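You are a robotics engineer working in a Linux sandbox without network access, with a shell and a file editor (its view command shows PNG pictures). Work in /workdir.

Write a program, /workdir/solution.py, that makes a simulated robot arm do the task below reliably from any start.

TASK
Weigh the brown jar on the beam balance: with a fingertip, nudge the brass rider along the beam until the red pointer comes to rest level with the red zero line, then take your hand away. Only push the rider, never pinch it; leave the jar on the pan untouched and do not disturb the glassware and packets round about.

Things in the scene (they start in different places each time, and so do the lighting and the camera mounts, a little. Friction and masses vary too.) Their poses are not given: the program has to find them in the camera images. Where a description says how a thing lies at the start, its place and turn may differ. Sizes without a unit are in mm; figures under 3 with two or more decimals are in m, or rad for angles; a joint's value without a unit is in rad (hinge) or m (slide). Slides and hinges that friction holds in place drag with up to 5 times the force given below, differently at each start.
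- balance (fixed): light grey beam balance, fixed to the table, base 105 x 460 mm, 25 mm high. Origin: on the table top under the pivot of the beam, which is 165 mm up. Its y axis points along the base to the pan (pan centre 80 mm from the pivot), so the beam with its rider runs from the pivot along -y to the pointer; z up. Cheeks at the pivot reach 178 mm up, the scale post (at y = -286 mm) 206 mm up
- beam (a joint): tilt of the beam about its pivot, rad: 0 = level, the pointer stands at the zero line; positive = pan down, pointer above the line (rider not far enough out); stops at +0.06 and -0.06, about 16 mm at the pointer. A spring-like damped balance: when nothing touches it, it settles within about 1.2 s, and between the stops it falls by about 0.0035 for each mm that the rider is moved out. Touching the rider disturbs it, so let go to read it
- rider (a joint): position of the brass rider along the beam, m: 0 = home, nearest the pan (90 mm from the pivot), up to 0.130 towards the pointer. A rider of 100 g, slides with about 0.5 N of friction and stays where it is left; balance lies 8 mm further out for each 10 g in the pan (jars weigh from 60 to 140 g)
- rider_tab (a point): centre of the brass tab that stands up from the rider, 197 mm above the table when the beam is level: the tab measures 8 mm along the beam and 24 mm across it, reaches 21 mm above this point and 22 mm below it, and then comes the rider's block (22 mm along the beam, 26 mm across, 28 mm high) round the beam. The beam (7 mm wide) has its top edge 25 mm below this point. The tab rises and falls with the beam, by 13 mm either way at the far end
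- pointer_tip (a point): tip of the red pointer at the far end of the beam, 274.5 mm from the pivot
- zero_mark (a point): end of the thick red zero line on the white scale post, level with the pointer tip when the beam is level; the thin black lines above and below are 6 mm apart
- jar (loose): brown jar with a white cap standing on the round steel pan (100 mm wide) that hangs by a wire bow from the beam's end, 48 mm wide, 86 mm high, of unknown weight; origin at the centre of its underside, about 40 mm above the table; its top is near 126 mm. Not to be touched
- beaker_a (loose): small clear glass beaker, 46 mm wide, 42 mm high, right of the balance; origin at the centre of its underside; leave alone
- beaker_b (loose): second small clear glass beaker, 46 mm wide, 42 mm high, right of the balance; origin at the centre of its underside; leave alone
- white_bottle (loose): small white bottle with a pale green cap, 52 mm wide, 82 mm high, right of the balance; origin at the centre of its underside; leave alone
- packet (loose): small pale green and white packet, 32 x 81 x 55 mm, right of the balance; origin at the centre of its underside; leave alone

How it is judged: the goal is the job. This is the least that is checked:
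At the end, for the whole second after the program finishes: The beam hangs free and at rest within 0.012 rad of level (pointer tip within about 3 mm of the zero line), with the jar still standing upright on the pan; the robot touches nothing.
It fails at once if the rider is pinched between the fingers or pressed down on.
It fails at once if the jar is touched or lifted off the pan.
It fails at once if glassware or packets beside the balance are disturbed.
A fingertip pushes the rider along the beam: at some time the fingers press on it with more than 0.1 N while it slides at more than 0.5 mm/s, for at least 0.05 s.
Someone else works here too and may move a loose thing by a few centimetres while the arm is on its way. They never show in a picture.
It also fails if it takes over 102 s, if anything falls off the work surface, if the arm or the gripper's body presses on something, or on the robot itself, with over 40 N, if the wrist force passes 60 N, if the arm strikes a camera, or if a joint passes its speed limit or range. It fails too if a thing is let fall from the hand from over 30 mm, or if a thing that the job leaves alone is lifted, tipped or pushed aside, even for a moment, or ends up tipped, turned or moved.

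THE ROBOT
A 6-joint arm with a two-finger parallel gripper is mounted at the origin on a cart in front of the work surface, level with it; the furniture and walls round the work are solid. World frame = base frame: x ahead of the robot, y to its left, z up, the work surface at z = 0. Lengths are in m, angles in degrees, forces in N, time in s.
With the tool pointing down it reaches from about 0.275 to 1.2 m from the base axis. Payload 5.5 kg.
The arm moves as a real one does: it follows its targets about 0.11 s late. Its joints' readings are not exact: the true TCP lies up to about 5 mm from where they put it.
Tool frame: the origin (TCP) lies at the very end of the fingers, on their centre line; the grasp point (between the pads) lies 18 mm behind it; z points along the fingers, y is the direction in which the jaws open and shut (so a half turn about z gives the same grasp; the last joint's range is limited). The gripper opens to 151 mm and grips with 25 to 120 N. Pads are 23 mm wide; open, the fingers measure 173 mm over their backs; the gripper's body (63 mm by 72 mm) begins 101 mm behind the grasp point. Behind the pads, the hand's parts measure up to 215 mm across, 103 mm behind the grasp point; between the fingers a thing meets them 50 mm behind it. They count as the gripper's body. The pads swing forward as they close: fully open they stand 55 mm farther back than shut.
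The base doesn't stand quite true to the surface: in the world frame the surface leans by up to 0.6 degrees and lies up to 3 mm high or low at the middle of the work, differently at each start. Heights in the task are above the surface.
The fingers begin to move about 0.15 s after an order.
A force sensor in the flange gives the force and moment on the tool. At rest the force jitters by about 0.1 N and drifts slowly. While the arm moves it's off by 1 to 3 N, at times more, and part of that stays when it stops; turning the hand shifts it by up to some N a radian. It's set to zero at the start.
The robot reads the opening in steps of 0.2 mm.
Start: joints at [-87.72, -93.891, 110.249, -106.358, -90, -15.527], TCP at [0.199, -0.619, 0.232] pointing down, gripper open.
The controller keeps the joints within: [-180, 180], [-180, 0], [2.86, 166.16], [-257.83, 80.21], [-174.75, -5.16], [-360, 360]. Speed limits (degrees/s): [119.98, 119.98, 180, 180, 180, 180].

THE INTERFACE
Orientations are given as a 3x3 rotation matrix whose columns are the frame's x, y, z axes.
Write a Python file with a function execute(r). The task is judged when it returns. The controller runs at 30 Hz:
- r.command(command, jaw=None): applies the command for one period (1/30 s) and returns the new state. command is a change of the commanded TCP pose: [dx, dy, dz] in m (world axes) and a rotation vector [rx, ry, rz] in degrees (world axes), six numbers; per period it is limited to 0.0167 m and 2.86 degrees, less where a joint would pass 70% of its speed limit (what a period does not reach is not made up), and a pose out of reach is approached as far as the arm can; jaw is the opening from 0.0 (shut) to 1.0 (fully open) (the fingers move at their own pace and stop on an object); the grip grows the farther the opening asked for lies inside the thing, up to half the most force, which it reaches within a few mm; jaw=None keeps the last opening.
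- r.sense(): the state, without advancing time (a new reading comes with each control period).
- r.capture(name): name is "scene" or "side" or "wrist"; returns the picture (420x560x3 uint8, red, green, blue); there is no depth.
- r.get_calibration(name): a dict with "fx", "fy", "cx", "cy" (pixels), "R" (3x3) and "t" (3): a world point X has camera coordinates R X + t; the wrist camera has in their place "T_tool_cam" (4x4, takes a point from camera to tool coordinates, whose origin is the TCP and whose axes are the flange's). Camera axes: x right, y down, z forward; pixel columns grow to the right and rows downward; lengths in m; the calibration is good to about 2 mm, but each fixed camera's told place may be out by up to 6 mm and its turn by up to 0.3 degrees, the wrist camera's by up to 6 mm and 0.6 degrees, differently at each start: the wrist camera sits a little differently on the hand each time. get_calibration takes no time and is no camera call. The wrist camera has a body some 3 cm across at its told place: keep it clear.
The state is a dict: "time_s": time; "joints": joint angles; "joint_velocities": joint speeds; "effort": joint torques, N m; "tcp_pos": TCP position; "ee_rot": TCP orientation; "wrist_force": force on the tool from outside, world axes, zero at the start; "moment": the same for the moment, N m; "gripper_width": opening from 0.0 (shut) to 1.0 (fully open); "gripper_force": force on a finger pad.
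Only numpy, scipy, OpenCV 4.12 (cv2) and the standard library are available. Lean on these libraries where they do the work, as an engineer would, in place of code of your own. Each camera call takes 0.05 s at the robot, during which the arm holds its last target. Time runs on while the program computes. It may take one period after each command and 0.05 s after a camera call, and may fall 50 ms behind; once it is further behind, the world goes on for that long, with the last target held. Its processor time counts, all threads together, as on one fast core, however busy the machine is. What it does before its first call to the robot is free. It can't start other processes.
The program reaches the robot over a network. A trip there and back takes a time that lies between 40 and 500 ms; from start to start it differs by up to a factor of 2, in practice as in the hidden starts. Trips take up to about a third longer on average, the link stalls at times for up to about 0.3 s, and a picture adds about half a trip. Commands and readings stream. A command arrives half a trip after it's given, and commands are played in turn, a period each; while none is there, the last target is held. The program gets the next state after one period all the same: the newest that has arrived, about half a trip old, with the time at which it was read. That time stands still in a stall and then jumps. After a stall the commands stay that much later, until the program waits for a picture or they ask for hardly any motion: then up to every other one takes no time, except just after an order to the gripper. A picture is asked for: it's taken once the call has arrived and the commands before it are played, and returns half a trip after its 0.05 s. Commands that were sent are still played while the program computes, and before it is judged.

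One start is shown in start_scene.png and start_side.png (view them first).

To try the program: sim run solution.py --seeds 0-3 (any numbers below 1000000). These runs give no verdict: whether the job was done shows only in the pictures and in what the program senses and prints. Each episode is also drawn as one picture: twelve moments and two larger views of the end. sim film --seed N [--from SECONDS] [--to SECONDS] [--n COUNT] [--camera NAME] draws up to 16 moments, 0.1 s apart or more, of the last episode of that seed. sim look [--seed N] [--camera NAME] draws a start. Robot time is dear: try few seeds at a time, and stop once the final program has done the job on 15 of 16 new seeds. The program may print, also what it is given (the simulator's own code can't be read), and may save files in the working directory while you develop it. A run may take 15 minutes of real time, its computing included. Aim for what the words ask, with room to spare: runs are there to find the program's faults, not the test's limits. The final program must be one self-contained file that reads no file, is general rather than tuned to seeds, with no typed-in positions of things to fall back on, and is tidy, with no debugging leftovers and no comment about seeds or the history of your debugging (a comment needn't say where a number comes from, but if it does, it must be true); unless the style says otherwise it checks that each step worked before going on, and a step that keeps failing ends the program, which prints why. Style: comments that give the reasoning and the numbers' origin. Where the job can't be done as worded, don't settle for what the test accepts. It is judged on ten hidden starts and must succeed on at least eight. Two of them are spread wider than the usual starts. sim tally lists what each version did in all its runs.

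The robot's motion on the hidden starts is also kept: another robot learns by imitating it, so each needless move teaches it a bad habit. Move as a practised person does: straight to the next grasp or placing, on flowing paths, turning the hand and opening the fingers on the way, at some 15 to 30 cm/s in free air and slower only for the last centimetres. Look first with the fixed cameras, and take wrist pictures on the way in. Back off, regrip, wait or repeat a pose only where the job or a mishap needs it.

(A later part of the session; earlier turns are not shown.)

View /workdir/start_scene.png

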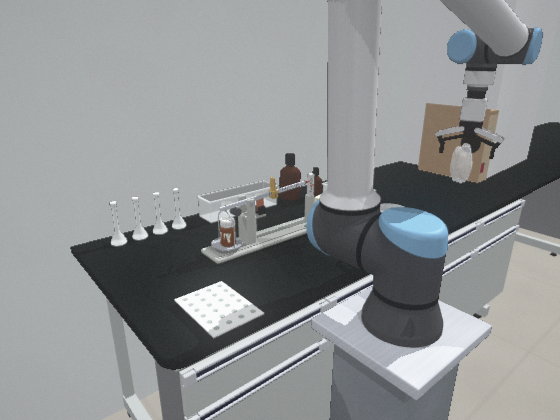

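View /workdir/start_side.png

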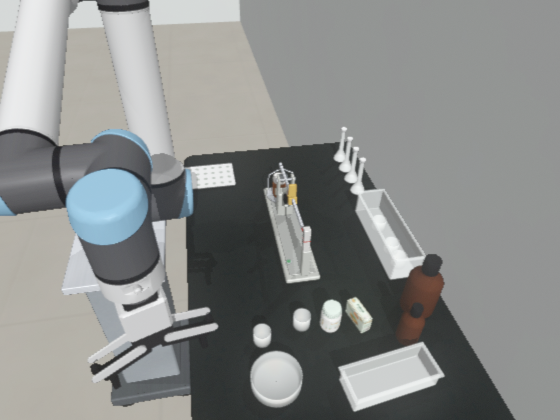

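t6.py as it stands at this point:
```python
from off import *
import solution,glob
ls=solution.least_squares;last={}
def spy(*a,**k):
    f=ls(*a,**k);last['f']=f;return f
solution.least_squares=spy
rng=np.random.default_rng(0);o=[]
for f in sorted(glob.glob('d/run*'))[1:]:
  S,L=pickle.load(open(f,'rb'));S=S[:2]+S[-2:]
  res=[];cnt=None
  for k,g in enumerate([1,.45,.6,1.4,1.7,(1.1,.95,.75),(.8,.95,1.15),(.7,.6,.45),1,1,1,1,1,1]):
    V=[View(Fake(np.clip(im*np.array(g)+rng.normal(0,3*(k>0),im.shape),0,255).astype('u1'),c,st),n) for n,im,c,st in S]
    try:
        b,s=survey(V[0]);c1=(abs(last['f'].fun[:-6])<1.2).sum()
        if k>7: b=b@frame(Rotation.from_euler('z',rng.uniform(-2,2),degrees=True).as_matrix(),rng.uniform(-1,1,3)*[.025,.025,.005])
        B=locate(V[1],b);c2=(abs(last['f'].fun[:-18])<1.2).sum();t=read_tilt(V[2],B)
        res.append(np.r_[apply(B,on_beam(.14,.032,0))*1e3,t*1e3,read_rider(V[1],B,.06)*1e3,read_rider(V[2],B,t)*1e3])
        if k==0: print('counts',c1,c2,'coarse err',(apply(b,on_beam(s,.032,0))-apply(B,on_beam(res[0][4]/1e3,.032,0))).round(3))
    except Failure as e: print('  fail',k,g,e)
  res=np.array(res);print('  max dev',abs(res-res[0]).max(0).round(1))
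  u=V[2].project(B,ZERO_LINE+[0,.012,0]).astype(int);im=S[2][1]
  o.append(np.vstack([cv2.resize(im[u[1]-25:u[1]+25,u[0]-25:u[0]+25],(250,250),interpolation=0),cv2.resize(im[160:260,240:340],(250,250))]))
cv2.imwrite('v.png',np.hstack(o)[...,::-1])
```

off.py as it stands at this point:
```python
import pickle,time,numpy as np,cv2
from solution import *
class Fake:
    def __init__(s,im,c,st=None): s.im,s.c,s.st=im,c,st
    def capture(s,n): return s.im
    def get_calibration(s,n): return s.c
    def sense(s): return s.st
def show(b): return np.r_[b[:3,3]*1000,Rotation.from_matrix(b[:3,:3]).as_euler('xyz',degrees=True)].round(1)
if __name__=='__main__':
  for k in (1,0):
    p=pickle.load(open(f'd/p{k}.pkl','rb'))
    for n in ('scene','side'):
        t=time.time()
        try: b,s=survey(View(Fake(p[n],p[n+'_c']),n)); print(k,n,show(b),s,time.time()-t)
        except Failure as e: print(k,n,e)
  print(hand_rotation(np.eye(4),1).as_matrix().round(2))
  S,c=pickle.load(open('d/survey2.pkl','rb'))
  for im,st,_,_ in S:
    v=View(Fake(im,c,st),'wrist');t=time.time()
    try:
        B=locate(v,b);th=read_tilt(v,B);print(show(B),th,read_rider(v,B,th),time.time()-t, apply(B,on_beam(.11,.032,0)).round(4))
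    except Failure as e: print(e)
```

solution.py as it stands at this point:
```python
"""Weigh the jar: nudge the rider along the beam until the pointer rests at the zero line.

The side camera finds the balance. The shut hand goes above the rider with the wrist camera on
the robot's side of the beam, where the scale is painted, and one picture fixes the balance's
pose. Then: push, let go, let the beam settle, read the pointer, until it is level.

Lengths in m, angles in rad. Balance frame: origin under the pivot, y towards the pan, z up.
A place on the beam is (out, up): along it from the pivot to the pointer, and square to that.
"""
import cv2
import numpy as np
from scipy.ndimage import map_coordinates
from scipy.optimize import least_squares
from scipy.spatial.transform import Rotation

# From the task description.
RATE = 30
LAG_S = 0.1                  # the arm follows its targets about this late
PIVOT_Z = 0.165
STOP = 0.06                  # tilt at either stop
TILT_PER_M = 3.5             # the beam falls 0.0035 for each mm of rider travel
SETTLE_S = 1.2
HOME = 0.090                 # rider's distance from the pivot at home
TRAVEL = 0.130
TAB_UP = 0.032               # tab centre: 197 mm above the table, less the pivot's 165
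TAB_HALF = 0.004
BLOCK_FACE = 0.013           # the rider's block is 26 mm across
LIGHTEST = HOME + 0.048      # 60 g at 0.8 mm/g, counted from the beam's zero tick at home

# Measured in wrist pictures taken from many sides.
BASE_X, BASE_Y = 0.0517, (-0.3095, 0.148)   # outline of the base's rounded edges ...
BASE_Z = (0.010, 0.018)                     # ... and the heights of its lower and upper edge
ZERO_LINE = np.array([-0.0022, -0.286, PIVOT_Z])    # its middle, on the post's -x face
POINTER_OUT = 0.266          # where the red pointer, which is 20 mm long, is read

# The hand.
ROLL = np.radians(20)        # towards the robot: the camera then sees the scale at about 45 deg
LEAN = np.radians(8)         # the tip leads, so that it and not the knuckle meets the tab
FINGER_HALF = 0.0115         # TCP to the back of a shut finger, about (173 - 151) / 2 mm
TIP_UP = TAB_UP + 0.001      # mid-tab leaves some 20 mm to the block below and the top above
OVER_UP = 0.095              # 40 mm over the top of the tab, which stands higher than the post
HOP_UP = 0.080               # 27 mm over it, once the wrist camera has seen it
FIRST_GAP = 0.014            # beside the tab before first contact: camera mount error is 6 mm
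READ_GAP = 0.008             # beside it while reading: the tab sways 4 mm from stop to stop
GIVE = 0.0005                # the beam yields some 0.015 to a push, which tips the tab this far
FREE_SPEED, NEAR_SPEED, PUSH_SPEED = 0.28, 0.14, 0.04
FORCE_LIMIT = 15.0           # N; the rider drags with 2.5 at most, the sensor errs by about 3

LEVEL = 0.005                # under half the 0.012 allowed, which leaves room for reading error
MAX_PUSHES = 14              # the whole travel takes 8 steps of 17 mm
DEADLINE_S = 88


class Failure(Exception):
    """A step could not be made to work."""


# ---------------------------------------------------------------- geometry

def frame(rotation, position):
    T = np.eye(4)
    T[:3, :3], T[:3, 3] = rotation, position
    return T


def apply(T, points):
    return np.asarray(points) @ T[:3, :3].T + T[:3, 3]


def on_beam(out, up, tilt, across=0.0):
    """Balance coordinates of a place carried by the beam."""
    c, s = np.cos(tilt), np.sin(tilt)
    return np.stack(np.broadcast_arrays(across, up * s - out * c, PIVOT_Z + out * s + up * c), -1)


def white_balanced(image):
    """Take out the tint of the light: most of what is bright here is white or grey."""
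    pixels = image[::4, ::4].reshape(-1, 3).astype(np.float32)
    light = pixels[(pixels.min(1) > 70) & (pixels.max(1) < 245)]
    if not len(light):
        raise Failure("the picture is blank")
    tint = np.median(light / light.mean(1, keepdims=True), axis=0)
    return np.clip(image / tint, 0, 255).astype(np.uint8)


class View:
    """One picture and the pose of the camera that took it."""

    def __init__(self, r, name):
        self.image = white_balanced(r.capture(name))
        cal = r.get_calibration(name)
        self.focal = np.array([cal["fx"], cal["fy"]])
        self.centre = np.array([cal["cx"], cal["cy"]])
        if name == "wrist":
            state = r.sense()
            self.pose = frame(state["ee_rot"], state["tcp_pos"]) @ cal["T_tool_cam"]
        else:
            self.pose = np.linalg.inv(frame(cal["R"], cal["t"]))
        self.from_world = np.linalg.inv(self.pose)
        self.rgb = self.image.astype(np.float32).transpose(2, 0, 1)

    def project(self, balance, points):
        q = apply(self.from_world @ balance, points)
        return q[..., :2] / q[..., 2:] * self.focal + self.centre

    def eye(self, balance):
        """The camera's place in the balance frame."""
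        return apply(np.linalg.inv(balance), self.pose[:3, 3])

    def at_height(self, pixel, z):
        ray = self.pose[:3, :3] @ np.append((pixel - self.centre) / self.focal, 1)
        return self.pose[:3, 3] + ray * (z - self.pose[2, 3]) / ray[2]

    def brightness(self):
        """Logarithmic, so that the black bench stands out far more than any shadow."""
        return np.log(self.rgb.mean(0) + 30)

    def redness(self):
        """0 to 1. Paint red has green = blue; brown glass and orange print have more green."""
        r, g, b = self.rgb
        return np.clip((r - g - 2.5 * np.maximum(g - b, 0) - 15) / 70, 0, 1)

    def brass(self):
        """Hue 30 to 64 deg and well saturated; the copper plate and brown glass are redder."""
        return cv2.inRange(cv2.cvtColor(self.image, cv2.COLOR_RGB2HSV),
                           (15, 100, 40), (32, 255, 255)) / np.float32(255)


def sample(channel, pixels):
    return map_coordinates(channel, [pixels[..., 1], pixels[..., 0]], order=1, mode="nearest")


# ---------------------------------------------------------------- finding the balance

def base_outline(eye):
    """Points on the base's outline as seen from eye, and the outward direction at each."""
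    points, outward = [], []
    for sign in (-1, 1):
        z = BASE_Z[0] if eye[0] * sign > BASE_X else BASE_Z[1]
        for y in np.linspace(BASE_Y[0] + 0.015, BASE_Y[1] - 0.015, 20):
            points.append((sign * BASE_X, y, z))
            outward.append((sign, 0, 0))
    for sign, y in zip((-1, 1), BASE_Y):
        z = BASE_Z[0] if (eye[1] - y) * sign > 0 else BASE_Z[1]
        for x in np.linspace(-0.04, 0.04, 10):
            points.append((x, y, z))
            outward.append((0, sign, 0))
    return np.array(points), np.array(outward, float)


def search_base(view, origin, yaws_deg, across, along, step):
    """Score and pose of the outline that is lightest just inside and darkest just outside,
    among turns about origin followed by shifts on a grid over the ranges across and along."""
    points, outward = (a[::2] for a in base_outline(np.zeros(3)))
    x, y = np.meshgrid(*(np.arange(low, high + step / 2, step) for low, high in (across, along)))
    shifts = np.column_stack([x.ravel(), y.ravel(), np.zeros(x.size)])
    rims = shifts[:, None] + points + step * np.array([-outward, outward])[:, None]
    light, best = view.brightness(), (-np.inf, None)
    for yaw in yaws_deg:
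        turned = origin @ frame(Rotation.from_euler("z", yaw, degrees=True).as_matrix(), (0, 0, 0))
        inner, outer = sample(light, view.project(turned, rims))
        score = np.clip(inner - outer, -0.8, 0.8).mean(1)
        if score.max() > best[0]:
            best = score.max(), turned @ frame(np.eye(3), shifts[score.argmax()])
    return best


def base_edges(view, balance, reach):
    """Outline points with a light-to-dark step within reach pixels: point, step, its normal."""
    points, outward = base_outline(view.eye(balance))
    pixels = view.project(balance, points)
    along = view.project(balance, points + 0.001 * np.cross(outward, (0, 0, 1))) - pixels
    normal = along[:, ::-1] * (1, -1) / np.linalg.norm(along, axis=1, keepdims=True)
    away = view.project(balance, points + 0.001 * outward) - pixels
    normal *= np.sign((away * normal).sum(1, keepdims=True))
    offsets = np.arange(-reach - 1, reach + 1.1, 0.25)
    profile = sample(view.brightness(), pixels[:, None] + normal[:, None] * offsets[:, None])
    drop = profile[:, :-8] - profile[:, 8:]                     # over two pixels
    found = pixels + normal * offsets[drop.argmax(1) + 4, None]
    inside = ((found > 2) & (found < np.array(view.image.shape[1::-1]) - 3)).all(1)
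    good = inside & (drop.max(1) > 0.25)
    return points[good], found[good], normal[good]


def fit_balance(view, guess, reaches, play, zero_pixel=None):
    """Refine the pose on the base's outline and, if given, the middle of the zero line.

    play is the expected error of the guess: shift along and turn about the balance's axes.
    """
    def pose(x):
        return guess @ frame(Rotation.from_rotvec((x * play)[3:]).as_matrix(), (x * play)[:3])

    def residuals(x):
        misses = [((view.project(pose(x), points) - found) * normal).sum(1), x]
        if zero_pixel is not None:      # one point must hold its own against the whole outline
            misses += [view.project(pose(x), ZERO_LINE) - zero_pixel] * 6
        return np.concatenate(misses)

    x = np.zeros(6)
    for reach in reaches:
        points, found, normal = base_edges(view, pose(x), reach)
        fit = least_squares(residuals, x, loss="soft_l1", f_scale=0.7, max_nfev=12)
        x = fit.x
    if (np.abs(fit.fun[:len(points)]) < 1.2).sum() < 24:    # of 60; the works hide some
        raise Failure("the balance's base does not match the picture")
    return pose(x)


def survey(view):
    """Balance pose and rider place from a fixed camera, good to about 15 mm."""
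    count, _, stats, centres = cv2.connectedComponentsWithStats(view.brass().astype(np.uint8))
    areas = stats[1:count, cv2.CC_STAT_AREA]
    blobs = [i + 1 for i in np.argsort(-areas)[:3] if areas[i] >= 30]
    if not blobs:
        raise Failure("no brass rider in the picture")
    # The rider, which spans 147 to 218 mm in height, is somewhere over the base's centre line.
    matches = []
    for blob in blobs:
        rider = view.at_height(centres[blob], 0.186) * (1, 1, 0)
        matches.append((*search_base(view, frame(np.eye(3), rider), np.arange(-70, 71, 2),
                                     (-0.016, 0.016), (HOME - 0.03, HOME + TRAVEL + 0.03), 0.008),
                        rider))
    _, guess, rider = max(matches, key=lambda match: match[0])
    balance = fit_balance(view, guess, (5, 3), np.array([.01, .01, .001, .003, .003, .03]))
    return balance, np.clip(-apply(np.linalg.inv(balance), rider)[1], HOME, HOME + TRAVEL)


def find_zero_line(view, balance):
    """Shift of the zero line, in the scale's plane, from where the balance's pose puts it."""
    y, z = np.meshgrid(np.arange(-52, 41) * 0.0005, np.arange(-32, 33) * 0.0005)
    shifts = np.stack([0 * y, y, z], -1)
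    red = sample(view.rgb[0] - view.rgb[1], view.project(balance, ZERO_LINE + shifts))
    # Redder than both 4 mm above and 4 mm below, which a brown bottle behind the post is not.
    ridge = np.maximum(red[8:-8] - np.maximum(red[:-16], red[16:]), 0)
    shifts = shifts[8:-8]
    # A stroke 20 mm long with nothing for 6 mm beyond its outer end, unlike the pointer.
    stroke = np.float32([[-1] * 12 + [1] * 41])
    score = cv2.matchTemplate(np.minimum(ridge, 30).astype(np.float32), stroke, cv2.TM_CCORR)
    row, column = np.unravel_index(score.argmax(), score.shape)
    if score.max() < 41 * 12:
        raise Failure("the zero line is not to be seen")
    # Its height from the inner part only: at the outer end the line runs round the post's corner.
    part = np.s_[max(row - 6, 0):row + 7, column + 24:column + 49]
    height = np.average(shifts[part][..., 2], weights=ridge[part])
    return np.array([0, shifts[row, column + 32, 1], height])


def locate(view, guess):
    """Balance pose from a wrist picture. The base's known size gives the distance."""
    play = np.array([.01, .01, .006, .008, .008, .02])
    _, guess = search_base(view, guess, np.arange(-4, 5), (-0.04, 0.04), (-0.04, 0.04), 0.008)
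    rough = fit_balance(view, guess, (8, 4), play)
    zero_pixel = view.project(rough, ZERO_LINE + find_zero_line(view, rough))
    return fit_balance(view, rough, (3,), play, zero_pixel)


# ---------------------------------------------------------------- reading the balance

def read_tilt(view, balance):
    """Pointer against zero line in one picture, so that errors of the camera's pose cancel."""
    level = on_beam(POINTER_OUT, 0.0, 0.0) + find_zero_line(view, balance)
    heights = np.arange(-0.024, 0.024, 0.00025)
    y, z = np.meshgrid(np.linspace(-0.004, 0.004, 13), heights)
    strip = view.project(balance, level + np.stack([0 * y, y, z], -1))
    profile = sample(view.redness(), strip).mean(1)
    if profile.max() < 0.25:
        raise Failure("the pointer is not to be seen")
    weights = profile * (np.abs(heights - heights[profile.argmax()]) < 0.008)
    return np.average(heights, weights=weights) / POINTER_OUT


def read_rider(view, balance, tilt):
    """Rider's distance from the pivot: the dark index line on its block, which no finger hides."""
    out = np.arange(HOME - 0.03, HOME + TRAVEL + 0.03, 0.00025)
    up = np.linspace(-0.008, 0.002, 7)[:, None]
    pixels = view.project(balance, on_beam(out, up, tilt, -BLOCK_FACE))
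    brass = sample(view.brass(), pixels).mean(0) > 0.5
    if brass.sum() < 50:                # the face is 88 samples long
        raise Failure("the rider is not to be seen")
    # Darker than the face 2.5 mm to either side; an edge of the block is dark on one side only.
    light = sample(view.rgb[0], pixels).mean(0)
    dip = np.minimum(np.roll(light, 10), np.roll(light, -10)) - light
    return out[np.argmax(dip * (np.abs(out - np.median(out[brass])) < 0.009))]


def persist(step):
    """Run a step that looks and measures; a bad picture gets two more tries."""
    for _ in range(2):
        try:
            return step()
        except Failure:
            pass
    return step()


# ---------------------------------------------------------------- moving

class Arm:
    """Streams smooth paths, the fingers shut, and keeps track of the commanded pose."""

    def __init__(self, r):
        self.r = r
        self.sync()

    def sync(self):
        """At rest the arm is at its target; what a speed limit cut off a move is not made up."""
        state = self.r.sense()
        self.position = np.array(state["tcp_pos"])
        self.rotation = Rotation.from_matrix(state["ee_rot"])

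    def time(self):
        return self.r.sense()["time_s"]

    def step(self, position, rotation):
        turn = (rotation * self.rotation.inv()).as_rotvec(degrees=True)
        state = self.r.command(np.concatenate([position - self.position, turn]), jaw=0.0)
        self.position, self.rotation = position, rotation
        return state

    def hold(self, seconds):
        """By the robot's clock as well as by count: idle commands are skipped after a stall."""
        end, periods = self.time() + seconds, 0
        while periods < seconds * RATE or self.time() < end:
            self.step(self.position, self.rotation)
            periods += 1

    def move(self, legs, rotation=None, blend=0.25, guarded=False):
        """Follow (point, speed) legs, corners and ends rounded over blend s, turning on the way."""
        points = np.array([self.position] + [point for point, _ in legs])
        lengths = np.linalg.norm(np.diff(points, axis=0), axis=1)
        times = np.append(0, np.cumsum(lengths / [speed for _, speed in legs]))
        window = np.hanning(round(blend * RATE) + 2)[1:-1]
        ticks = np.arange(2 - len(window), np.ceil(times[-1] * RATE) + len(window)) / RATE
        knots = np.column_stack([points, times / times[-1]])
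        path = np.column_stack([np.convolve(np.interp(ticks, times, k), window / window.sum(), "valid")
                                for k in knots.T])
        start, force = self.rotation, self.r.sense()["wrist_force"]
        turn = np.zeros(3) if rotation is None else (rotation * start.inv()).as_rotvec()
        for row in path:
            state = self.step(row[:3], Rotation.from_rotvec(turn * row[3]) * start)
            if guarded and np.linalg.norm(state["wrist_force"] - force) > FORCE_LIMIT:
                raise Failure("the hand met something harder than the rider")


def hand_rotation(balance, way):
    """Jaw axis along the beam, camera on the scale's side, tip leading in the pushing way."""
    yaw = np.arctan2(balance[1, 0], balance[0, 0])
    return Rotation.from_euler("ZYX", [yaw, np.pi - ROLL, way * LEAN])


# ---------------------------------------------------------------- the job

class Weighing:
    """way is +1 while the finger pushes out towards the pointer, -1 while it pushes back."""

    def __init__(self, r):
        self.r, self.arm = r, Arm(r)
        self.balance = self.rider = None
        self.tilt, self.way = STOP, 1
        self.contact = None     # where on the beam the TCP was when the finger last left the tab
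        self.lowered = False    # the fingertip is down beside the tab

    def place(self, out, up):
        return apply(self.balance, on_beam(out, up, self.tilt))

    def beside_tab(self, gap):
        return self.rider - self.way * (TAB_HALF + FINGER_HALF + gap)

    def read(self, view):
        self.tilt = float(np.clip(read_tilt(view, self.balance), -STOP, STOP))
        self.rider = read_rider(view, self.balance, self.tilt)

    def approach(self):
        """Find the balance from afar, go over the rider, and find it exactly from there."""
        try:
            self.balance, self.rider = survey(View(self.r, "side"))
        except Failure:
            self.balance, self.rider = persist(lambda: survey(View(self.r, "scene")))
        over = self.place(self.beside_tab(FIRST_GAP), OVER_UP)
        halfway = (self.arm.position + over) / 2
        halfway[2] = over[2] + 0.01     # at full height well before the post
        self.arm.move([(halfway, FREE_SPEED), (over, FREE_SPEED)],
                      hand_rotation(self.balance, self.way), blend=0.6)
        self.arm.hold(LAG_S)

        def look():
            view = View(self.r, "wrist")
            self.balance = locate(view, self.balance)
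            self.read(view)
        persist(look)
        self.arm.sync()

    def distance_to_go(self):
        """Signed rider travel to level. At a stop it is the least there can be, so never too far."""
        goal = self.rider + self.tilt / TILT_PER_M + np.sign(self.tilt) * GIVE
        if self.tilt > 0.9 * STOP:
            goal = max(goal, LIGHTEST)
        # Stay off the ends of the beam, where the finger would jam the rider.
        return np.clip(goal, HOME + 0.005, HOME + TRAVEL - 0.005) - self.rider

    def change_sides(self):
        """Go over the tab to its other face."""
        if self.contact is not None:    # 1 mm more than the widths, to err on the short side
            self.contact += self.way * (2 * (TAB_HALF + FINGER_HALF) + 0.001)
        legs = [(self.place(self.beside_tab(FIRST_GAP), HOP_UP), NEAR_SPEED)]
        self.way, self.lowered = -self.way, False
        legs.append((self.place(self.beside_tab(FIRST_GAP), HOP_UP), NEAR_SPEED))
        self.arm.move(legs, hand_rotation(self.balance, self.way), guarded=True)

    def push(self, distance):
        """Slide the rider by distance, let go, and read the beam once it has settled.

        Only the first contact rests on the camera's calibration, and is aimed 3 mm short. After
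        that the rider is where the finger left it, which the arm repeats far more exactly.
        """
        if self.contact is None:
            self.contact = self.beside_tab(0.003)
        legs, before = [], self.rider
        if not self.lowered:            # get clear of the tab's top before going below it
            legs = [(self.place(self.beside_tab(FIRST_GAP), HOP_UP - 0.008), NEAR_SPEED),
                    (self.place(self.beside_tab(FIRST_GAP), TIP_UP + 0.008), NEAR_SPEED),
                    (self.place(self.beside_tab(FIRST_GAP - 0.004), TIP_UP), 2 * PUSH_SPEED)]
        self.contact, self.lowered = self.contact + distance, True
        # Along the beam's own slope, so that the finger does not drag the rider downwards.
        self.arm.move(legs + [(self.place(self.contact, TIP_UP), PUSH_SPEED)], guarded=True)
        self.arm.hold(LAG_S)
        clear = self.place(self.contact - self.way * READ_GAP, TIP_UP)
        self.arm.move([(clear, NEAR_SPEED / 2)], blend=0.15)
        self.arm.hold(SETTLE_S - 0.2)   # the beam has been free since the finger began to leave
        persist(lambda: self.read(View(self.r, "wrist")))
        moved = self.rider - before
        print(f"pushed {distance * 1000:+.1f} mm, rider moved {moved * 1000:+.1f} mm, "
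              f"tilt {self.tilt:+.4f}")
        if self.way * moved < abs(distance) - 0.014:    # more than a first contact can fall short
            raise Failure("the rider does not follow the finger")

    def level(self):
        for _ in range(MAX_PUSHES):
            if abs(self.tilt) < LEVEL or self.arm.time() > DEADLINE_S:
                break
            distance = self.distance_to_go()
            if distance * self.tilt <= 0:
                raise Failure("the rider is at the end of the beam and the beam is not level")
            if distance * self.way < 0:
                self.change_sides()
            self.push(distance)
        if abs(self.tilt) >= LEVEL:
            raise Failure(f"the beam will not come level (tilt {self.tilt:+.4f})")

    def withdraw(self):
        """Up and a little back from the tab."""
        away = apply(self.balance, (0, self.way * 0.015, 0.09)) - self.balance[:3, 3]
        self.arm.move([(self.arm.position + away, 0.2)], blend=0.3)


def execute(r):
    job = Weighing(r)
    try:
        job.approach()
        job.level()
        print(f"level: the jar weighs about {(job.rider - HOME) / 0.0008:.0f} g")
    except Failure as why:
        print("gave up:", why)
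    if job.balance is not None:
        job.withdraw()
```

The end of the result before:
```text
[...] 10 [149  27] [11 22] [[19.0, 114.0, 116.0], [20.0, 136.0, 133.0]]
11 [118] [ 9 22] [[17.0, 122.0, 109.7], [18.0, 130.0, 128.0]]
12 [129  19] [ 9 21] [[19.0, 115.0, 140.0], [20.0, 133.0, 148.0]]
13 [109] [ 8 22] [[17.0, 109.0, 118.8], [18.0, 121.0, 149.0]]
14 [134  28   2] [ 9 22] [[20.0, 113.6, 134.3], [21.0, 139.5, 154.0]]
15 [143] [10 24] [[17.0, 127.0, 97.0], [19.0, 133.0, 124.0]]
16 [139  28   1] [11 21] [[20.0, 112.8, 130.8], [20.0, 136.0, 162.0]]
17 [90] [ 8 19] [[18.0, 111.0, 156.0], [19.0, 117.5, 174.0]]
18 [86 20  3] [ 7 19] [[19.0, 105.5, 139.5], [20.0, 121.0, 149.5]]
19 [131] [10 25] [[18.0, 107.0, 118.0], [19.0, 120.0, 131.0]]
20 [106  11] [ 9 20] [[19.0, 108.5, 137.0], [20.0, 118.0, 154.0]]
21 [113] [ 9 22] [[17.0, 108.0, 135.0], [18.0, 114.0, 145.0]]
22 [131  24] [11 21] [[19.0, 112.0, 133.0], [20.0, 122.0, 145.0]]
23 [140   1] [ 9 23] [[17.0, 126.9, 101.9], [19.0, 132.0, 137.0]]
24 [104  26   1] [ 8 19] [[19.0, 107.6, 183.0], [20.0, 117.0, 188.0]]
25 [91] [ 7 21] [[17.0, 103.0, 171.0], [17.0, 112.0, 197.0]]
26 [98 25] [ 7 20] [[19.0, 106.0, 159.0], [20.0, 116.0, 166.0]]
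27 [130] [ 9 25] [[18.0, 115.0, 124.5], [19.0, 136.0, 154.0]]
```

```bash
cd /workdir; sed -i 's/(15, 100, 40)/(15, 75, 40)/; s/(-0.04, 0.04), (-0.04, 0.04), 0.008)/(-0.04, 0.04), (-0.048, 0.048), 0.008)/; s/good to about 15 mm/good to some 30 mm/' solution.py; python3 t6.py; cat solution.py | sed -n 1,60p >/dev/null; sim run solution.py --seeds 100-107
```

```text
counts 52 47 coarse err [-0.003  0.012 -0.01 ]
  fail 10 1 the zero line is not to be seen
  max dev [0.6 4.1 0.9 2.2 3.  3. ]
counts 47 46 coarse err [-0.002  0.007 -0.006]
  max dev [1.7 1.9 1.4 1.1 1.8 2.5]
counts 49 46 coarse err [-0.004  0.011 -0.004]
  max dev [1.5 2.3 1.2 1.5 1.8 2. ]
counts 50 48 coarse err [-0.004  0.027 -0.005]
  max dev [1.  2.4 0.9 1.3 2.  1.8]
counts 54 47 coarse err [-0.004  0.009 -0.009]
  max dev [1.4 2.4 1.4 1.  1.5 1.8]
counts 48 47 coarse err [-0.001  0.    -0.006]
  max dev [2.2 2.7 1.3 1.1 2.3 2.2]
counts 53 48 coarse err [-0.004  0.001 -0.001]
  max dev [0.5 1.6 0.9 0.9 1.5 1.5]
seed 100: ran (14.02 s, 0.09 s of it while the program computed)
  peaks (forces smoothed over 0.04 s; joint_speed as a share of its limit): {'wrist_N': 3.91, 'joint_speed': 0.53}
  printed:
    pushed +25.7 mm, rider moved +21.3 mm, tilt +0.0600
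    pushed +17.6 mm, rider moved +17.8 mm, tilt +0.0257
    pushed +7.8 mm, rider moved +6.8 mm, tilt +0.0032
    level: the jar weighs about 85 g
seed 101: ran (16.37 s, 0.09 s of it while the program computed)
  peaks (forces smoothed over 0.04 s; joint_speed as a share of its limit): {'wrist_N': 2.02, 'joint_speed': 0.44}
  printed:
    pushed +23.5 mm, rider moved +18.3 mm, tilt +0.0600
    pushed +17.6 mm, rider moved +17.8 mm, tilt +0.0600
    pushed +17.6 mm, rider moved +17.8 mm, tilt +0.0441
    pushed +13.1 mm, rider moved +12.5 mm, tilt +0.0014
    level: the jar weighs about 113 g
seed 102: ran (13.7 s, 0.1 s of it while the program computed)
  peaks (forces smoothed over 0.04 s; joint_speed as a share of its limit): {'wrist_N': 2.94, 'joint_speed': 0.62}
  printed:
    pushed +20.5 mm, rider moved +16.3 mm, tilt +0.0600
    pushed +17.6 mm, rider moved +17.3 mm, tilt +0.0423
    pushed +12.6 mm, rider moved +12.5 mm, tilt +0.0017
    level: the jar weighs about 92 g
seed 103: ran (19.47 s, 0.05 s of it while the program computed)
  peaks (forces smoothed over 0.04 s; joint_speed as a share of its limit): {'wrist_N': 3.44, 'joint_speed': 0.46}
  printed:
    pushed +41.0 mm, rider moved +33.3 mm, tilt +0.0600
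    pushed +17.6 mm, rider moved +17.8 mm, tilt +0.0600
    pushed +17.6 mm, rider moved +17.8 mm, tilt +0.0600
    pushed +17.6 mm, rider moved +17.8 mm, tilt +0.0063
    pushed +2.3 mm, rider moved +1.5 mm, tilt +0.0017
    level: the jar weighs about 119 g
seed 104: ran (15.96 s, 0.08 s of it while the program computed)
  peaks (forces smoothed over 0.04 s; joint_speed as a share of its limit): {'wrist_N': 2.52, 'joint_speed': 0.63}
  printed:
    pushed +25.0 mm, rider moved +20.8 mm, tilt +0.0600
    pushed +17.6 mm, rider moved +17.5 mm, tilt +0.0600
    pushed +17.6 mm, rider moved +17.8 mm, tilt +0.0235
    pushed +7.2 mm, rider moved +6.3 mm, tilt +0.0035
    level: the jar weighs about 107 g
seed 105: ran (18.68 s, 0.07 s of it while the program computed)
  peaks (forces smoothed over 0.04 s; joint_speed as a share of its limit): {'wrist_N': 3.2, 'joint_speed': 0.47}
  printed:
    pushed +22.2 mm, rider moved +12.5 mm, tilt +0.0600
    pushed +17.6 mm, rider moved +17.8 mm, tilt +0.0600
    pushed +17.6 mm, rider moved +17.5 mm, tilt +0.0600
    pushed +17.6 mm, rider moved +17.5 mm, tilt +0.0157
    pushed +5.0 mm, rider moved +4.3 mm, tilt +0.0020
    level: the jar weighs about 119 g
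seed 106: ran (11.96 s, 0.06 s of it while the program computed)
  peaks (forces smoothed over 0.04 s; joint_speed as a share of its limit): {'wrist_N': 3.51, 'joint_speed': 0.53}
  printed:
    pushed +37.5 mm, rider moved +32.5 mm, tilt +0.0474
    pushed +14.0 mm, rider moved +13.5 mm, tilt +0.0015
    level: the jar weighs about 71 g
seed 107: ran (13.75 s, 0.09 s of it while the program computed)
  peaks (forces smoothed over 0.04 s; joint_speed as a share of its limit): {'wrist_N': 2.78, 'joint_speed': 0.49}
  printed:
    pushed +34.7 mm, rider moved +28.5 mm, tilt +0.0600
    pushed +17.6 mm, rider moved +17.8 mm, tilt +0.0208
    pushed +6.4 mm, rider moved +5.8 mm, tilt +0.0023
    level: the jar weighs about 82 g
seed 100 drawn, picture: /workdir/pics/film_20_100.png
seed 101 drawn, picture: /workdir/pics/film_20_101.png
seed 102 drawn, picture: /workdir/pics/film_20_102.png
seed 103 drawn, picture: /workdir/pics/film_20_103.png
seed 104 drawn, picture: /workdir/pics/film_20_104.png
seed 105 drawn, picture: /workdir/pics/film_20_105.png
seed 106 drawn, picture: /workdir/pics/film_20_106.png
seed 107 drawn, picture: /workdir/pics/film_20_107.png
8 run
```

```bash
cd /workdir; cat > t7.py <<'E'
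from off import *
import solution,glob
rng=np.random.default_rng(1);bad=0;n=0
for f in sorted(glob.glob('d/run*'))[1:]:
  S,L=pickle.load(open(f,'rb'))
  V=[View(Fake(im,c,st),n_) for n_,im,c,st in S[:2]];b0,_=survey(V[0]);B0=locate(V[1],b0);dev=[]
  for k in range(40):
    d=rng.uniform(-1,1,3)*[.02,.025,.005];b=b0@frame(Rotation.from_euler('z',rng.uniform(-2,2),degrees=True).as_matrix(),d)
    try:
        B=locate(V[1],b);dev.append(apply(B,on_beam(.14,.032,0))-apply(B0,on_beam(.14,.032,0)))
    except Failure as e:
        g=search_base(V[1], b, np.arange(-4, 5), (-0.04, 0.04), (-0.048, 0.048), 0.008)[1]
        print(' fail',e,show(np.linalg.inv(B0)@b),show(np.linalg.inv(B0)@g))
  print((abs(np.array(dev)).max(0)*1e3).round(1))
E
python3 t7.py
```

```text
 fail the zero line is not to be seen [  2.1  27.7 -12.3   0.5   1.    0.3] [  2.3 -12.3 -12.6   0.5   1.    0.3]
 fail the zero line is not to be seen [-13.9 -20.3 -11.3   0.5   1.    0. ] [  2.1 -12.2 -11.5   0.5   1.    0. ]
[0.2 1.3 0.2]
[0.2 0.7 0.2]
[0.2 0.6 0.2]
[0.4 2.  0.4]
 fail the zero line is not to be seen [-25.   32.8 -10.    0.4   1.5   1.8] [ -0.7   9.1 -10.8   0.4   1.5   0.8]
[0.7 1.2 0.6]
[0.2 0.5 0.1]
[0.3 0.8 0.3]
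```

```bash
cd /workdir; python3 - <<'E'
s=open('solution.py').read()
s=s.replace("def search_base(view, origin, yaws_deg, across, along, step):","def search_base(view, origin, yaws_deg, ranges):")
s=s.replace("on a grid over the ranges across and along.","on an 8 mm grid over the x, y and z ranges.")
s=s.replace('''    x, y = np.meshgrid(*(np.arange(low, high + step / 2, step) for low, high in (across, along)))
    shifts = np.column_stack([x.ravel(), y.ravel(), np.zeros(x.size)])
''','''    step = 0.008
    grid = np.meshgrid(*(np.arange(low, high + step / 2, step) for low, high in ranges))
    shifts = np.column_stack([axis.ravel() for axis in grid])
''')
a=s.index("    matches = []");b=s.index("    _, guess, rider")
s=s[:a]+'''    ranges = [(-0.016, 0.016), (HOME - 0.03, HOME + TRAVEL + 0.03), (0, 0)]
    matches = []
    for blob in blobs:
        rider = view.at_height(centres[blob], 0.186) * (1, 1, 0)
        score, guess = search_base(view, frame(np.eye(3), rider), np.arange(-70, 71, 2), ranges)
        matches.append((score, guess, rider))
'''+s[b:]
s=s.replace("np.arange(-4, 5), (-0.04, 0.04), (-0.048, 0.048), 0.008)","np.arange(-4, 5),\n                           [(-0.04, 0.04), (-0.048, 0.048), (-0.008, 0.008)])")
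s=s.replace("guess, (8, 4), play","guess, (12, 8, 4), play")
s=s.replace('''        if self.way * moved < abs(distance) - 0.014:    # more than a first contact can fall short
''','''        self.shortfall += self.way * (distance - moved)
        if self.shortfall > 0.022:      # twice what a first contact may fall short
''')
s=s.replace("down beside the tab\n","down beside the tab\n        self.shortfall = 0.0    # finger travel on this side that the rider has not followed\n")
s=s.replace("self.way, self.lowered = -self.way, False","self.way, self.lowered, self.shortfall = -self.way, False, 0.0")
open('solution.py','w').write(s)
E
sed -i 's/^        g=search_base.*/        g=b/' t7.py; python3 t7.py; python3 t6.py; cat solution.py; awk 'length>100' solution.py
```

```text
[0.1 0.8 0.1]
[0.3 0.7 0.2]
[0.2 0.5 0.2]
[0.3 1.2 0.3]
[0.3 2.  0.4]
[0.2 0.8 0.1]
[0.2 0.9 0.2]
counts 52 48 coarse err [-0.003  0.012 -0.01 ]
  max dev [0.5 3.6 0.8 2.1 2.8 2.8]
counts 47 46 coarse err [-0.002  0.007 -0.006]
  max dev [1.7 1.7 1.5 1.2 1.5 2.3]
counts 49 46 coarse err [-0.004  0.011 -0.004]
  max dev [1.3 1.5 1.1 1.5 1.2 1.5]
counts 50 48 coarse err [-0.004  0.027 -0.005]
  max dev [1.1 2.2 1.  1.2 1.5 1.5]
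counts 54 47 coarse err [-0.004  0.009 -0.009]
  max dev [1.3 2.3 1.3 1.  2.2 2. ]
counts 48 47 coarse err [-0.001  0.    -0.006]
  max dev [1.8 2.6 1.  1.1 2.5 2.5]
counts 53 48 coarse err [-0.004  0.001 -0.001]
  max dev [0.6 1.2 0.8 0.9 1.2 1. ]
"""Weigh the jar: nudge the rider along the beam until the pointer rests at the zero line.

The side camera finds the balance. The shut hand goes above the rider with the wrist camera on
the robot's side of the beam, where the scale is painted, and one picture fixes the balance's
pose. Then: push, let go, let the beam settle, read the pointer, until it is level.

Lengths in m, angles in rad. Balance frame: origin under the pivot, y towards the pan, z up.
A place on the beam is (out, up): along it from the pivot to the pointer, and square to that.
"""
import cv2
import numpy as np
from scipy.ndimage import map_coordinates
from scipy.optimize import least_squares
from scipy.spatial.transform import Rotation

# From the task description.
RATE = 30
LAG_S = 0.1                  # the arm follows its targets about this late
PIVOT_Z = 0.165
STOP = 0.06                  # tilt at either stop
TILT_PER_M = 3.5             # the beam falls 0.0035 for each mm of rider travel
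SETTLE_S = 1.2
HOME = 0.090                 # rider's distance from the pivot at home
TRAVEL = 0.130
TAB_UP = 0.032               # tab centre: 197 mm above the table, less the pivot's 165
TAB_HALF = 0.004
BLOCK_FACE = 0.013           # the rider's block is 26 mm across
LIGHTEST = HOME + 0.048      # 60 g at 0.8 mm/g, counted from the beam's zero tick at home

# Measured in wrist pictures taken from many sides.
BASE_X, BASE_Y = 0.0517, (-0.3095, 0.148)   # outline of the base's rounded edges ...
BASE_Z = (0.010, 0.018)                     # ... and the heights of its lower and upper edge
ZERO_LINE = np.array([-0.0022, -0.286, PIVOT_Z])    # its middle, on the post's -x face
POINTER_OUT = 0.266          # where the red pointer, which is 20 mm long, is read

# The hand.
ROLL = np.radians(20)        # towards the robot: the camera then sees the scale at about 45 deg
LEAN = np.radians(8)         # the tip leads, so that it and not the knuckle meets the tab
FINGER_HALF = 0.0115         # TCP to the back of a shut finger, about (173 - 151) / 2 mm
TIP_UP = TAB_UP + 0.001      # mid-tab leaves some 20 mm to the block below and the top above
OVER_UP = 0.095              # 40 mm over the top of the tab, which stands higher than the post
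HOP_UP = 0.080               # 27 mm over it, once the wrist camera has seen it
FIRST_GAP = 0.014            # beside the tab before first contact: camera mount error is 6 mm
READ_GAP = 0.008             # beside it while reading: the tab sways 4 mm from stop to stop
GIVE = 0.0005                # the beam yields some 0.015 to a push, which tips the tab this far
FREE_SPEED, NEAR_SPEED, PUSH_SPEED = 0.28, 0.14, 0.04
FORCE_LIMIT = 15.0           # N; the rider drags with 2.5 at most, the sensor errs by about 3

LEVEL = 0.005                # under half the 0.012 allowed, which leaves room for reading error
MAX_PUSHES = 14              # the whole travel takes 8 steps of 17 mm
DEADLINE_S = 88


class Failure(Exception):
    """A step could not be made to work."""


# ---------------------------------------------------------------- geometry

def frame(rotation, position):
    T = np.eye(4)
    T[:3, :3], T[:3, 3] = rotation, position
    return T


def apply(T, points):
    return np.asarray(points) @ T[:3, :3].T + T[:3, 3]


def on_beam(out, up, tilt, across=0.0):
    """Balance coordinates of a place carried by the beam."""
    c, s = np.cos(tilt), np.sin(tilt)
    return np.stack(np.broadcast_arrays(across, up * s - out * c, PIVOT_Z + out * s + up * c), -1)


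def white_balanced(image):
    """Take out the tint of the light: most of what is bright here is white or grey."""
    pixels = image[::4, ::4].reshape(-1, 3).astype(np.float32)
    light = pixels[(pixels.min(1) > 70) & (pixels.max(1) < 245)]
    if not len(light):
        raise Failure("the picture is blank")
    tint = np.median(light / light.mean(1, keepdims=True), axis=0)
    return np.clip(image / tint, 0, 255).astype(np.uint8)


class View:
    """One picture and the pose of the camera that took it."""

    def __init__(self, r, name):
        self.image = white_balanced(r.capture(name))
        cal = r.get_calibration(name)
        self.focal = np.array([cal["fx"], cal["fy"]])
        self.centre = np.array([cal["cx"], cal["cy"]])
        if name == "wrist":
            state = r.sense()
            self.pose = frame(state["ee_rot"], state["tcp_pos"]) @ cal["T_tool_cam"]
        else:
            self.pose = np.linalg.inv(frame(cal["R"], cal["t"]))
        self.from_world = np.linalg.inv(self.pose)
        self.rgb = self.image.astype(np.float32).transpose(2, 0, 1)

    def project(self, balance, points):
        q = apply(self.from_world @ balance, points)
        return q[..., :2] / q[..., 2:] * self.focal + self.centre

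    def eye(self, balance):
        """The camera's place in the balance frame."""
        return apply(np.linalg.inv(balance), self.pose[:3, 3])

    def at_height(self, pixel, z):
        ray = self.pose[:3, :3] @ np.append((pixel - self.centre) / self.focal, 1)
        return self.pose[:3, 3] + ray * (z - self.pose[2, 3]) / ray[2]

    def brightness(self):
        """Logarithmic, so that the black bench stands out far more than any shadow."""
        return np.log(self.rgb.mean(0) + 30)

    def redness(self):
        """0 to 1. Paint red has green = blue; brown glass and orange print have more green."""
        r, g, b = self.rgb
        return np.clip((r - g - 2.5 * np.maximum(g - b, 0) - 15) / 70, 0, 1)

    def brass(self):
        """Hue 30 to 64 deg and well saturated; the copper plate and brown glass are redder."""
        return cv2.inRange(cv2.cvtColor(self.image, cv2.COLOR_RGB2HSV),
                           (15, 75, 40), (32, 255, 255)) / np.float32(255)


def sample(channel, pixels):
    return map_coordinates(channel, [pixels[..., 1], pixels[..., 0]], order=1, mode="nearest")


# ---------------------------------------------------------------- finding the balance

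def base_outline(eye):
    """Points on the base's outline as seen from eye, and the outward direction at each."""
    points, outward = [], []
    for sign in (-1, 1):
        z = BASE_Z[0] if eye[0] * sign > BASE_X else BASE_Z[1]
        for y in np.linspace(BASE_Y[0] + 0.015, BASE_Y[1] - 0.015, 20):
            points.append((sign * BASE_X, y, z))
            outward.append((sign, 0, 0))
    for sign, y in zip((-1, 1), BASE_Y):
        z = BASE_Z[0] if (eye[1] - y) * sign > 0 else BASE_Z[1]
        for x in np.linspace(-0.04, 0.04, 10):
            points.append((x, y, z))
            outward.append((0, sign, 0))
    return np.array(points), np.array(outward, float)


def search_base(view, origin, yaws_deg, ranges):
    """Score and pose of the outline that is lightest just inside and darkest just outside,
    among turns about origin followed by shifts on an 8 mm grid over the x, y and z ranges."""
    points, outward = (a[::2] for a in base_outline(np.zeros(3)))
    step = 0.008
    grid = np.meshgrid(*(np.arange(low, high + step / 2, step) for low, high in ranges))
    shifts = np.column_stack([axis.ravel() for axis in grid])
    rims = shifts[:, None] + points + step * np.array([-outward, outward])[:, None]
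    light, best = view.brightness(), (-np.inf, None)
    for yaw in yaws_deg:
        turned = origin @ frame(Rotation.from_euler("z", yaw, degrees=True).as_matrix(), (0, 0, 0))
        inner, outer = sample(light, view.project(turned, rims))
        score = np.clip(inner - outer, -0.8, 0.8).mean(1)
        if score.max() > best[0]:
            best = score.max(), turned @ frame(np.eye(3), shifts[score.argmax()])
    return best


def base_edges(view, balance, reach):
    """Outline points with a light-to-dark step within reach pixels: point, step, its normal."""
    points, outward = base_outline(view.eye(balance))
    pixels = view.project(balance, points)
    along = view.project(balance, points + 0.001 * np.cross(outward, (0, 0, 1))) - pixels
    normal = along[:, ::-1] * (1, -1) / np.linalg.norm(along, axis=1, keepdims=True)
    away = view.project(balance, points + 0.001 * outward) - pixels
    normal *= np.sign((away * normal).sum(1, keepdims=True))
    offsets = np.arange(-reach - 1, reach + 1.1, 0.25)
    profile = sample(view.brightness(), pixels[:, None] + normal[:, None] * offsets[:, None])
    drop = profile[:, :-8] - profile[:, 8:]                     # over two pixels
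    found = pixels + normal * offsets[drop.argmax(1) + 4, None]
    inside = ((found > 2) & (found < np.array(view.image.shape[1::-1]) - 3)).all(1)
    good = inside & (drop.max(1) > 0.25)
    return points[good], found[good], normal[good]


def fit_balance(view, guess, reaches, play, zero_pixel=None):
    """Refine the pose on the base's outline and, if given, the middle of the zero line.

    play is the expected error of the guess: shift along and turn about the balance's axes.
    """
    def pose(x):
        return guess @ frame(Rotation.from_rotvec((x * play)[3:]).as_matrix(), (x * play)[:3])

    def residuals(x):
        misses = [((view.project(pose(x), points) - found) * normal).sum(1), x]
        if zero_pixel is not None:      # one point must hold its own against the whole outline
            misses += [view.project(pose(x), ZERO_LINE) - zero_pixel] * 6
        return np.concatenate(misses)

    x = np.zeros(6)
    for reach in reaches:
        points, found, normal = base_edges(view, pose(x), reach)
        fit = least_squares(residuals, x, loss="soft_l1", f_scale=0.7, max_nfev=12)
        x = fit.x
    if (np.abs(fit.fun[:len(points)]) < 1.2).sum() < 24:    # of 60; the works hide some
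        raise Failure("the balance's base does not match the picture")
    return pose(x)


def survey(view):
    """Balance pose and rider place from a fixed camera, good to some 30 mm."""
    count, _, stats, centres = cv2.connectedComponentsWithStats(view.brass().astype(np.uint8))
    areas = stats[1:count, cv2.CC_STAT_AREA]
    blobs = [i + 1 for i in np.argsort(-areas)[:3] if areas[i] >= 30]
    if not blobs:
        raise Failure("no brass rider in the picture")
    # The rider, which spans 147 to 218 mm in height, is somewhere over the base's centre line.
    ranges = [(-0.016, 0.016), (HOME - 0.03, HOME + TRAVEL + 0.03), (0, 0)]
    matches = []
    for blob in blobs:
        rider = view.at_height(centres[blob], 0.186) * (1, 1, 0)
        score, guess = search_base(view, frame(np.eye(3), rider), np.arange(-70, 71, 2), ranges)
        matches.append((score, guess, rider))
    _, guess, rider = max(matches, key=lambda match: match[0])
    balance = fit_balance(view, guess, (5, 3), np.array([.01, .01, .001, .003, .003, .03]))
    return balance, np.clip(-apply(np.linalg.inv(balance), rider)[1], HOME, HOME + TRAVEL)


def find_zero_line(view, balance):
    """Shift of the zero line, in the scale's plane, from where the balance's pose puts it."""
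    y, z = np.meshgrid(np.arange(-52, 41) * 0.0005, np.arange(-32, 33) * 0.0005)
    shifts = np.stack([0 * y, y, z], -1)
    red = sample(view.rgb[0] - view.rgb[1], view.project(balance, ZERO_LINE + shifts))
    # Redder than both 4 mm above and 4 mm below, which a brown bottle behind the post is not.
    ridge = np.maximum(red[8:-8] - np.maximum(red[:-16], red[16:]), 0)
    shifts = shifts[8:-8]
    # A stroke 20 mm long with nothing for 6 mm beyond its outer end, unlike the pointer.
    stroke = np.float32([[-1] * 12 + [1] * 41])
    score = cv2.matchTemplate(np.minimum(ridge, 30).astype(np.float32), stroke, cv2.TM_CCORR)
    row, column = np.unravel_index(score.argmax(), score.shape)
    if score.max() < 41 * 12:
        raise Failure("the zero line is not to be seen")
    # Its height from the inner part only: at the outer end the line runs round the post's corner.
    part = np.s_[max(row - 6, 0):row + 7, column + 24:column + 49]
    height = np.average(shifts[part][..., 2], weights=ridge[part])
    return np.array([0, shifts[row, column + 32, 1], height])


def locate(view, guess):
    """Balance pose from a wrist picture. The base's known size gives the distance."""
    play = np.array([.01, .01, .006, .008, .008, .02])
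    _, guess = search_base(view, guess, np.arange(-4, 5),
                           [(-0.04, 0.04), (-0.048, 0.048), (-0.008, 0.008)])
    rough = fit_balance(view, guess, (12, 8, 4), play)
    zero_pixel = view.project(rough, ZERO_LINE + find_zero_line(view, rough))
    return fit_balance(view, rough, (3,), play, zero_pixel)


# ---------------------------------------------------------------- reading the balance

def read_tilt(view, balance):
    """Pointer against zero line in one picture, so that errors of the camera's pose cancel."""
    level = on_beam(POINTER_OUT, 0.0, 0.0) + find_zero_line(view, balance)
    heights = np.arange(-0.024, 0.024, 0.00025)
    y, z = np.meshgrid(np.linspace(-0.004, 0.004, 13), heights)
    strip = view.project(balance, level + np.stack([0 * y, y, z], -1))
    profile = sample(view.redness(), strip).mean(1)
    if profile.max() < 0.25:
        raise Failure("the pointer is not to be seen")
    weights = profile * (np.abs(heights - heights[profile.argmax()]) < 0.008)
    return np.average(heights, weights=weights) / POINTER_OUT


def read_rider(view, balance, tilt):
    """Rider's distance from the pivot: the dark index line on its block, which no finger hides."""
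    out = np.arange(HOME - 0.03, HOME + TRAVEL + 0.03, 0.00025)
    up = np.linspace(-0.008, 0.002, 7)[:, None]
    pixels = view.project(balance, on_beam(out, up, tilt, -BLOCK_FACE))
    brass = sample(view.brass(), pixels).mean(0) > 0.5
    if brass.sum() < 50:                # the face is 88 samples long
        raise Failure("the rider is not to be seen")
    # Darker than the face 2.5 mm to either side; an edge of the block is dark on one side only.
    light = sample(view.rgb[0], pixels).mean(0)
    dip = np.minimum(np.roll(light, 10), np.roll(light, -10)) - light
    return out[np.argmax(dip * (np.abs(out - np.median(out[brass])) < 0.009))]


def persist(step):
    """Run a step that looks and measures; a bad picture gets two more tries."""
    for _ in range(2):
        try:
            return step()
        except Failure:
            pass
    return step()


# ---------------------------------------------------------------- moving

class Arm:
    """Streams smooth paths, the fingers shut, and keeps track of the commanded pose."""

    def __init__(self, r):
        self.r = r
        self.sync()

    def sync(self):
        """At rest the arm is at its target; what a speed limit cut off a move is not made up."""
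        state = self.r.sense()
        self.position = np.array(state["tcp_pos"])
        self.rotation = Rotation.from_matrix(state["ee_rot"])

    def time(self):
        return self.r.sense()["time_s"]

    def step(self, position, rotation):
        turn = (rotation * self.rotation.inv()).as_rotvec(degrees=True)
        state = self.r.command(np.concatenate([position - self.position, turn]), jaw=0.0)
        self.position, self.rotation = position, rotation
        return state

    def hold(self, seconds):
        """By the robot's clock as well as by count: idle commands are skipped after a stall."""
        end, periods = self.time() + seconds, 0
        while periods < seconds * RATE or self.time() < end:
            self.step(self.position, self.rotation)
            periods += 1

    def move(self, legs, rotation=None, blend=0.25, guarded=False):
        """Follow (point, speed) legs, corners and ends rounded over blend s, turning on the way."""
        points = np.array([self.position] + [point for point, _ in legs])
        lengths = np.linalg.norm(np.diff(points, axis=0), axis=1)
        times = np.append(0, np.cumsum(lengths / [speed for _, speed in legs]))
        window = np.hanning(round(blend * RATE) + 2)[1:-1]
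        ticks = np.arange(2 - len(window), np.ceil(times[-1] * RATE) + len(window)) / RATE
        knots = np.column_stack([points, times / times[-1]])
        path = np.column_stack([np.convolve(np.interp(ticks, times, k), window / window.sum(), "valid")
                                for k in knots.T])
        start, force = self.rotation, self.r.sense()["wrist_force"]
        turn = np.zeros(3) if rotation is None else (rotation * start.inv()).as_rotvec()
        for row in path:
            state = self.step(row[:3], Rotation.from_rotvec(turn * row[3]) * start)
            if guarded and np.linalg.norm(state["wrist_force"] - force) > FORCE_LIMIT:
                raise Failure("the hand met something harder than the rider")


def hand_rotation(balance, way):
    """Jaw axis along the beam, camera on the scale's side, tip leading in the pushing way."""
    yaw = np.arctan2(balance[1, 0], balance[0, 0])
    return Rotation.from_euler("ZYX", [yaw, np.pi - ROLL, way * LEAN])


# ---------------------------------------------------------------- the job

class Weighing:
    """way is +1 while the finger pushes out towards the pointer, -1 while it pushes back."""

    def __init__(self, r):
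        self.r, self.arm = r, Arm(r)
        self.balance = self.rider = None
        self.tilt, self.way = STOP, 1
        self.contact = None     # where on the beam the TCP was when the finger last left the tab
        self.lowered = False    # the fingertip is down beside the tab
        self.shortfall = 0.0    # finger travel on this side that the rider has not followed

    def place(self, out, up):
        return apply(self.balance, on_beam(out, up, self.tilt))

    def beside_tab(self, gap):
        return self.rider - self.way * (TAB_HALF + FINGER_HALF + gap)

    def read(self, view):
        self.tilt = float(np.clip(read_tilt(view, self.balance), -STOP, STOP))
        self.rider = read_rider(view, self.balance, self.tilt)

    def approach(self):
        """Find the balance from afar, go over the rider, and find it exactly from there."""
        try:
            self.balance, self.rider = survey(View(self.r, "side"))
        except Failure:
            self.balance, self.rider = persist(lambda: survey(View(self.r, "scene")))
        over = self.place(self.beside_tab(FIRST_GAP), OVER_UP)
        halfway = (self.arm.position + over) / 2
        halfway[2] = over[2] + 0.01     # at full height well before the post
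        self.arm.move([(halfway, FREE_SPEED), (over, FREE_SPEED)],
                      hand_rotation(self.balance, self.way), blend=0.6)
        self.arm.hold(LAG_S)

        def look():
            view = View(self.r, "wrist")
            self.balance = locate(view, self.balance)
            self.read(view)
        persist(look)
        self.arm.sync()

    def distance_to_go(self):
        """Signed rider travel to level. At a stop it is the least there can be, so never too far."""
        goal = self.rider + self.tilt / TILT_PER_M + np.sign(self.tilt) * GIVE
        if self.tilt > 0.9 * STOP:
            goal = max(goal, LIGHTEST)
        # Stay off the ends of the beam, where the finger would jam the rider.
        return np.clip(goal, HOME + 0.005, HOME + TRAVEL - 0.005) - self.rider

    def change_sides(self):
        """Go over the tab to its other face."""
        if self.contact is not None:    # 1 mm more than the widths, to err on the short side
            self.contact += self.way * (2 * (TAB_HALF + FINGER_HALF) + 0.001)
        legs = [(self.place(self.beside_tab(FIRST_GAP), HOP_UP), NEAR_SPEED)]
        self.way, self.lowered, self.shortfall = -self.way, False, 0.0
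        legs.append((self.place(self.beside_tab(FIRST_GAP), HOP_UP), NEAR_SPEED))
        self.arm.move(legs, hand_rotation(self.balance, self.way), guarded=True)

    def push(self, distance):
        """Slide the rider by distance, let go, and read the beam once it has settled.

        Only the first contact rests on the camera's calibration, and is aimed 3 mm short. After
        that the rider is where the finger left it, which the arm repeats far more exactly.
        """
        if self.contact is None:
            self.contact = self.beside_tab(0.003)
        legs, before = [], self.rider
        if not self.lowered:            # get clear of the tab's top before going below it
            legs = [(self.place(self.beside_tab(FIRST_GAP), HOP_UP - 0.008), NEAR_SPEED),
                    (self.place(self.beside_tab(FIRST_GAP), TIP_UP + 0.008), NEAR_SPEED),
                    (self.place(self.beside_tab(FIRST_GAP - 0.004), TIP_UP), 2 * PUSH_SPEED)]
        self.contact, self.lowered = self.contact + distance, True
        # Along the beam's own slope, so that the finger does not drag the rider downwards.
        self.arm.move(legs + [(self.place(self.contact, TIP_UP), PUSH_SPEED)], guarded=True)
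        self.arm.hold(LAG_S)
        clear = self.place(self.contact - self.way * READ_GAP, TIP_UP)
        self.arm.move([(clear, NEAR_SPEED / 2)], blend=0.15)
        self.arm.hold(SETTLE_S - 0.2)   # the beam has been free since the finger began to leave
        persist(lambda: self.read(View(self.r, "wrist")))
        moved = self.rider - before
        print(f"pushed {distance * 1000:+.1f} mm, rider moved {moved * 1000:+.1f} mm, "
              f"tilt {self.tilt:+.4f}")
        self.shortfall += self.way * (distance - moved)
        if self.shortfall > 0.022:      # twice what a first contact may fall short
            raise Failure("the rider does not follow the finger")

    def level(self):
        for _ in range(MAX_PUSHES):
            if abs(self.tilt) < LEVEL or self.arm.time() > DEADLINE_S:
                break
            distance = self.distance_to_go()
            if distance * self.tilt <= 0:
                raise Failure("the rider is at the end of the beam and the beam is not level")
            if distance * self.way < 0:
                self.change_sides()
            self.push(distance)
        if abs(self.tilt) >= LEVEL:
            raise Failure(f"the beam will not come level (tilt {self.tilt:+.4f})")

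    def withdraw(self):
        """Up and a little back from the tab."""
        away = apply(self.balance, (0, self.way * 0.015, 0.09)) - self.balance[:3, 3]
        self.arm.move([(self.arm.position + away, 0.2)], blend=0.3)


def execute(r):
    job = Weighing(r)
    try:
        job.approach()
        job.level()
        print(f"level: the jar weighs about {(job.rider - HOME) / 0.0008:.0f} g")
    except Failure as why:
        print("gave up:", why)
    if job.balance is not None:
        job.withdraw()
        path = np.column_stack([np.convolve(np.interp(ticks, times, k), window / window.sum(), "valid")
        """Signed rider travel to level. At a stop it is the least there can be, so never too far."""
```

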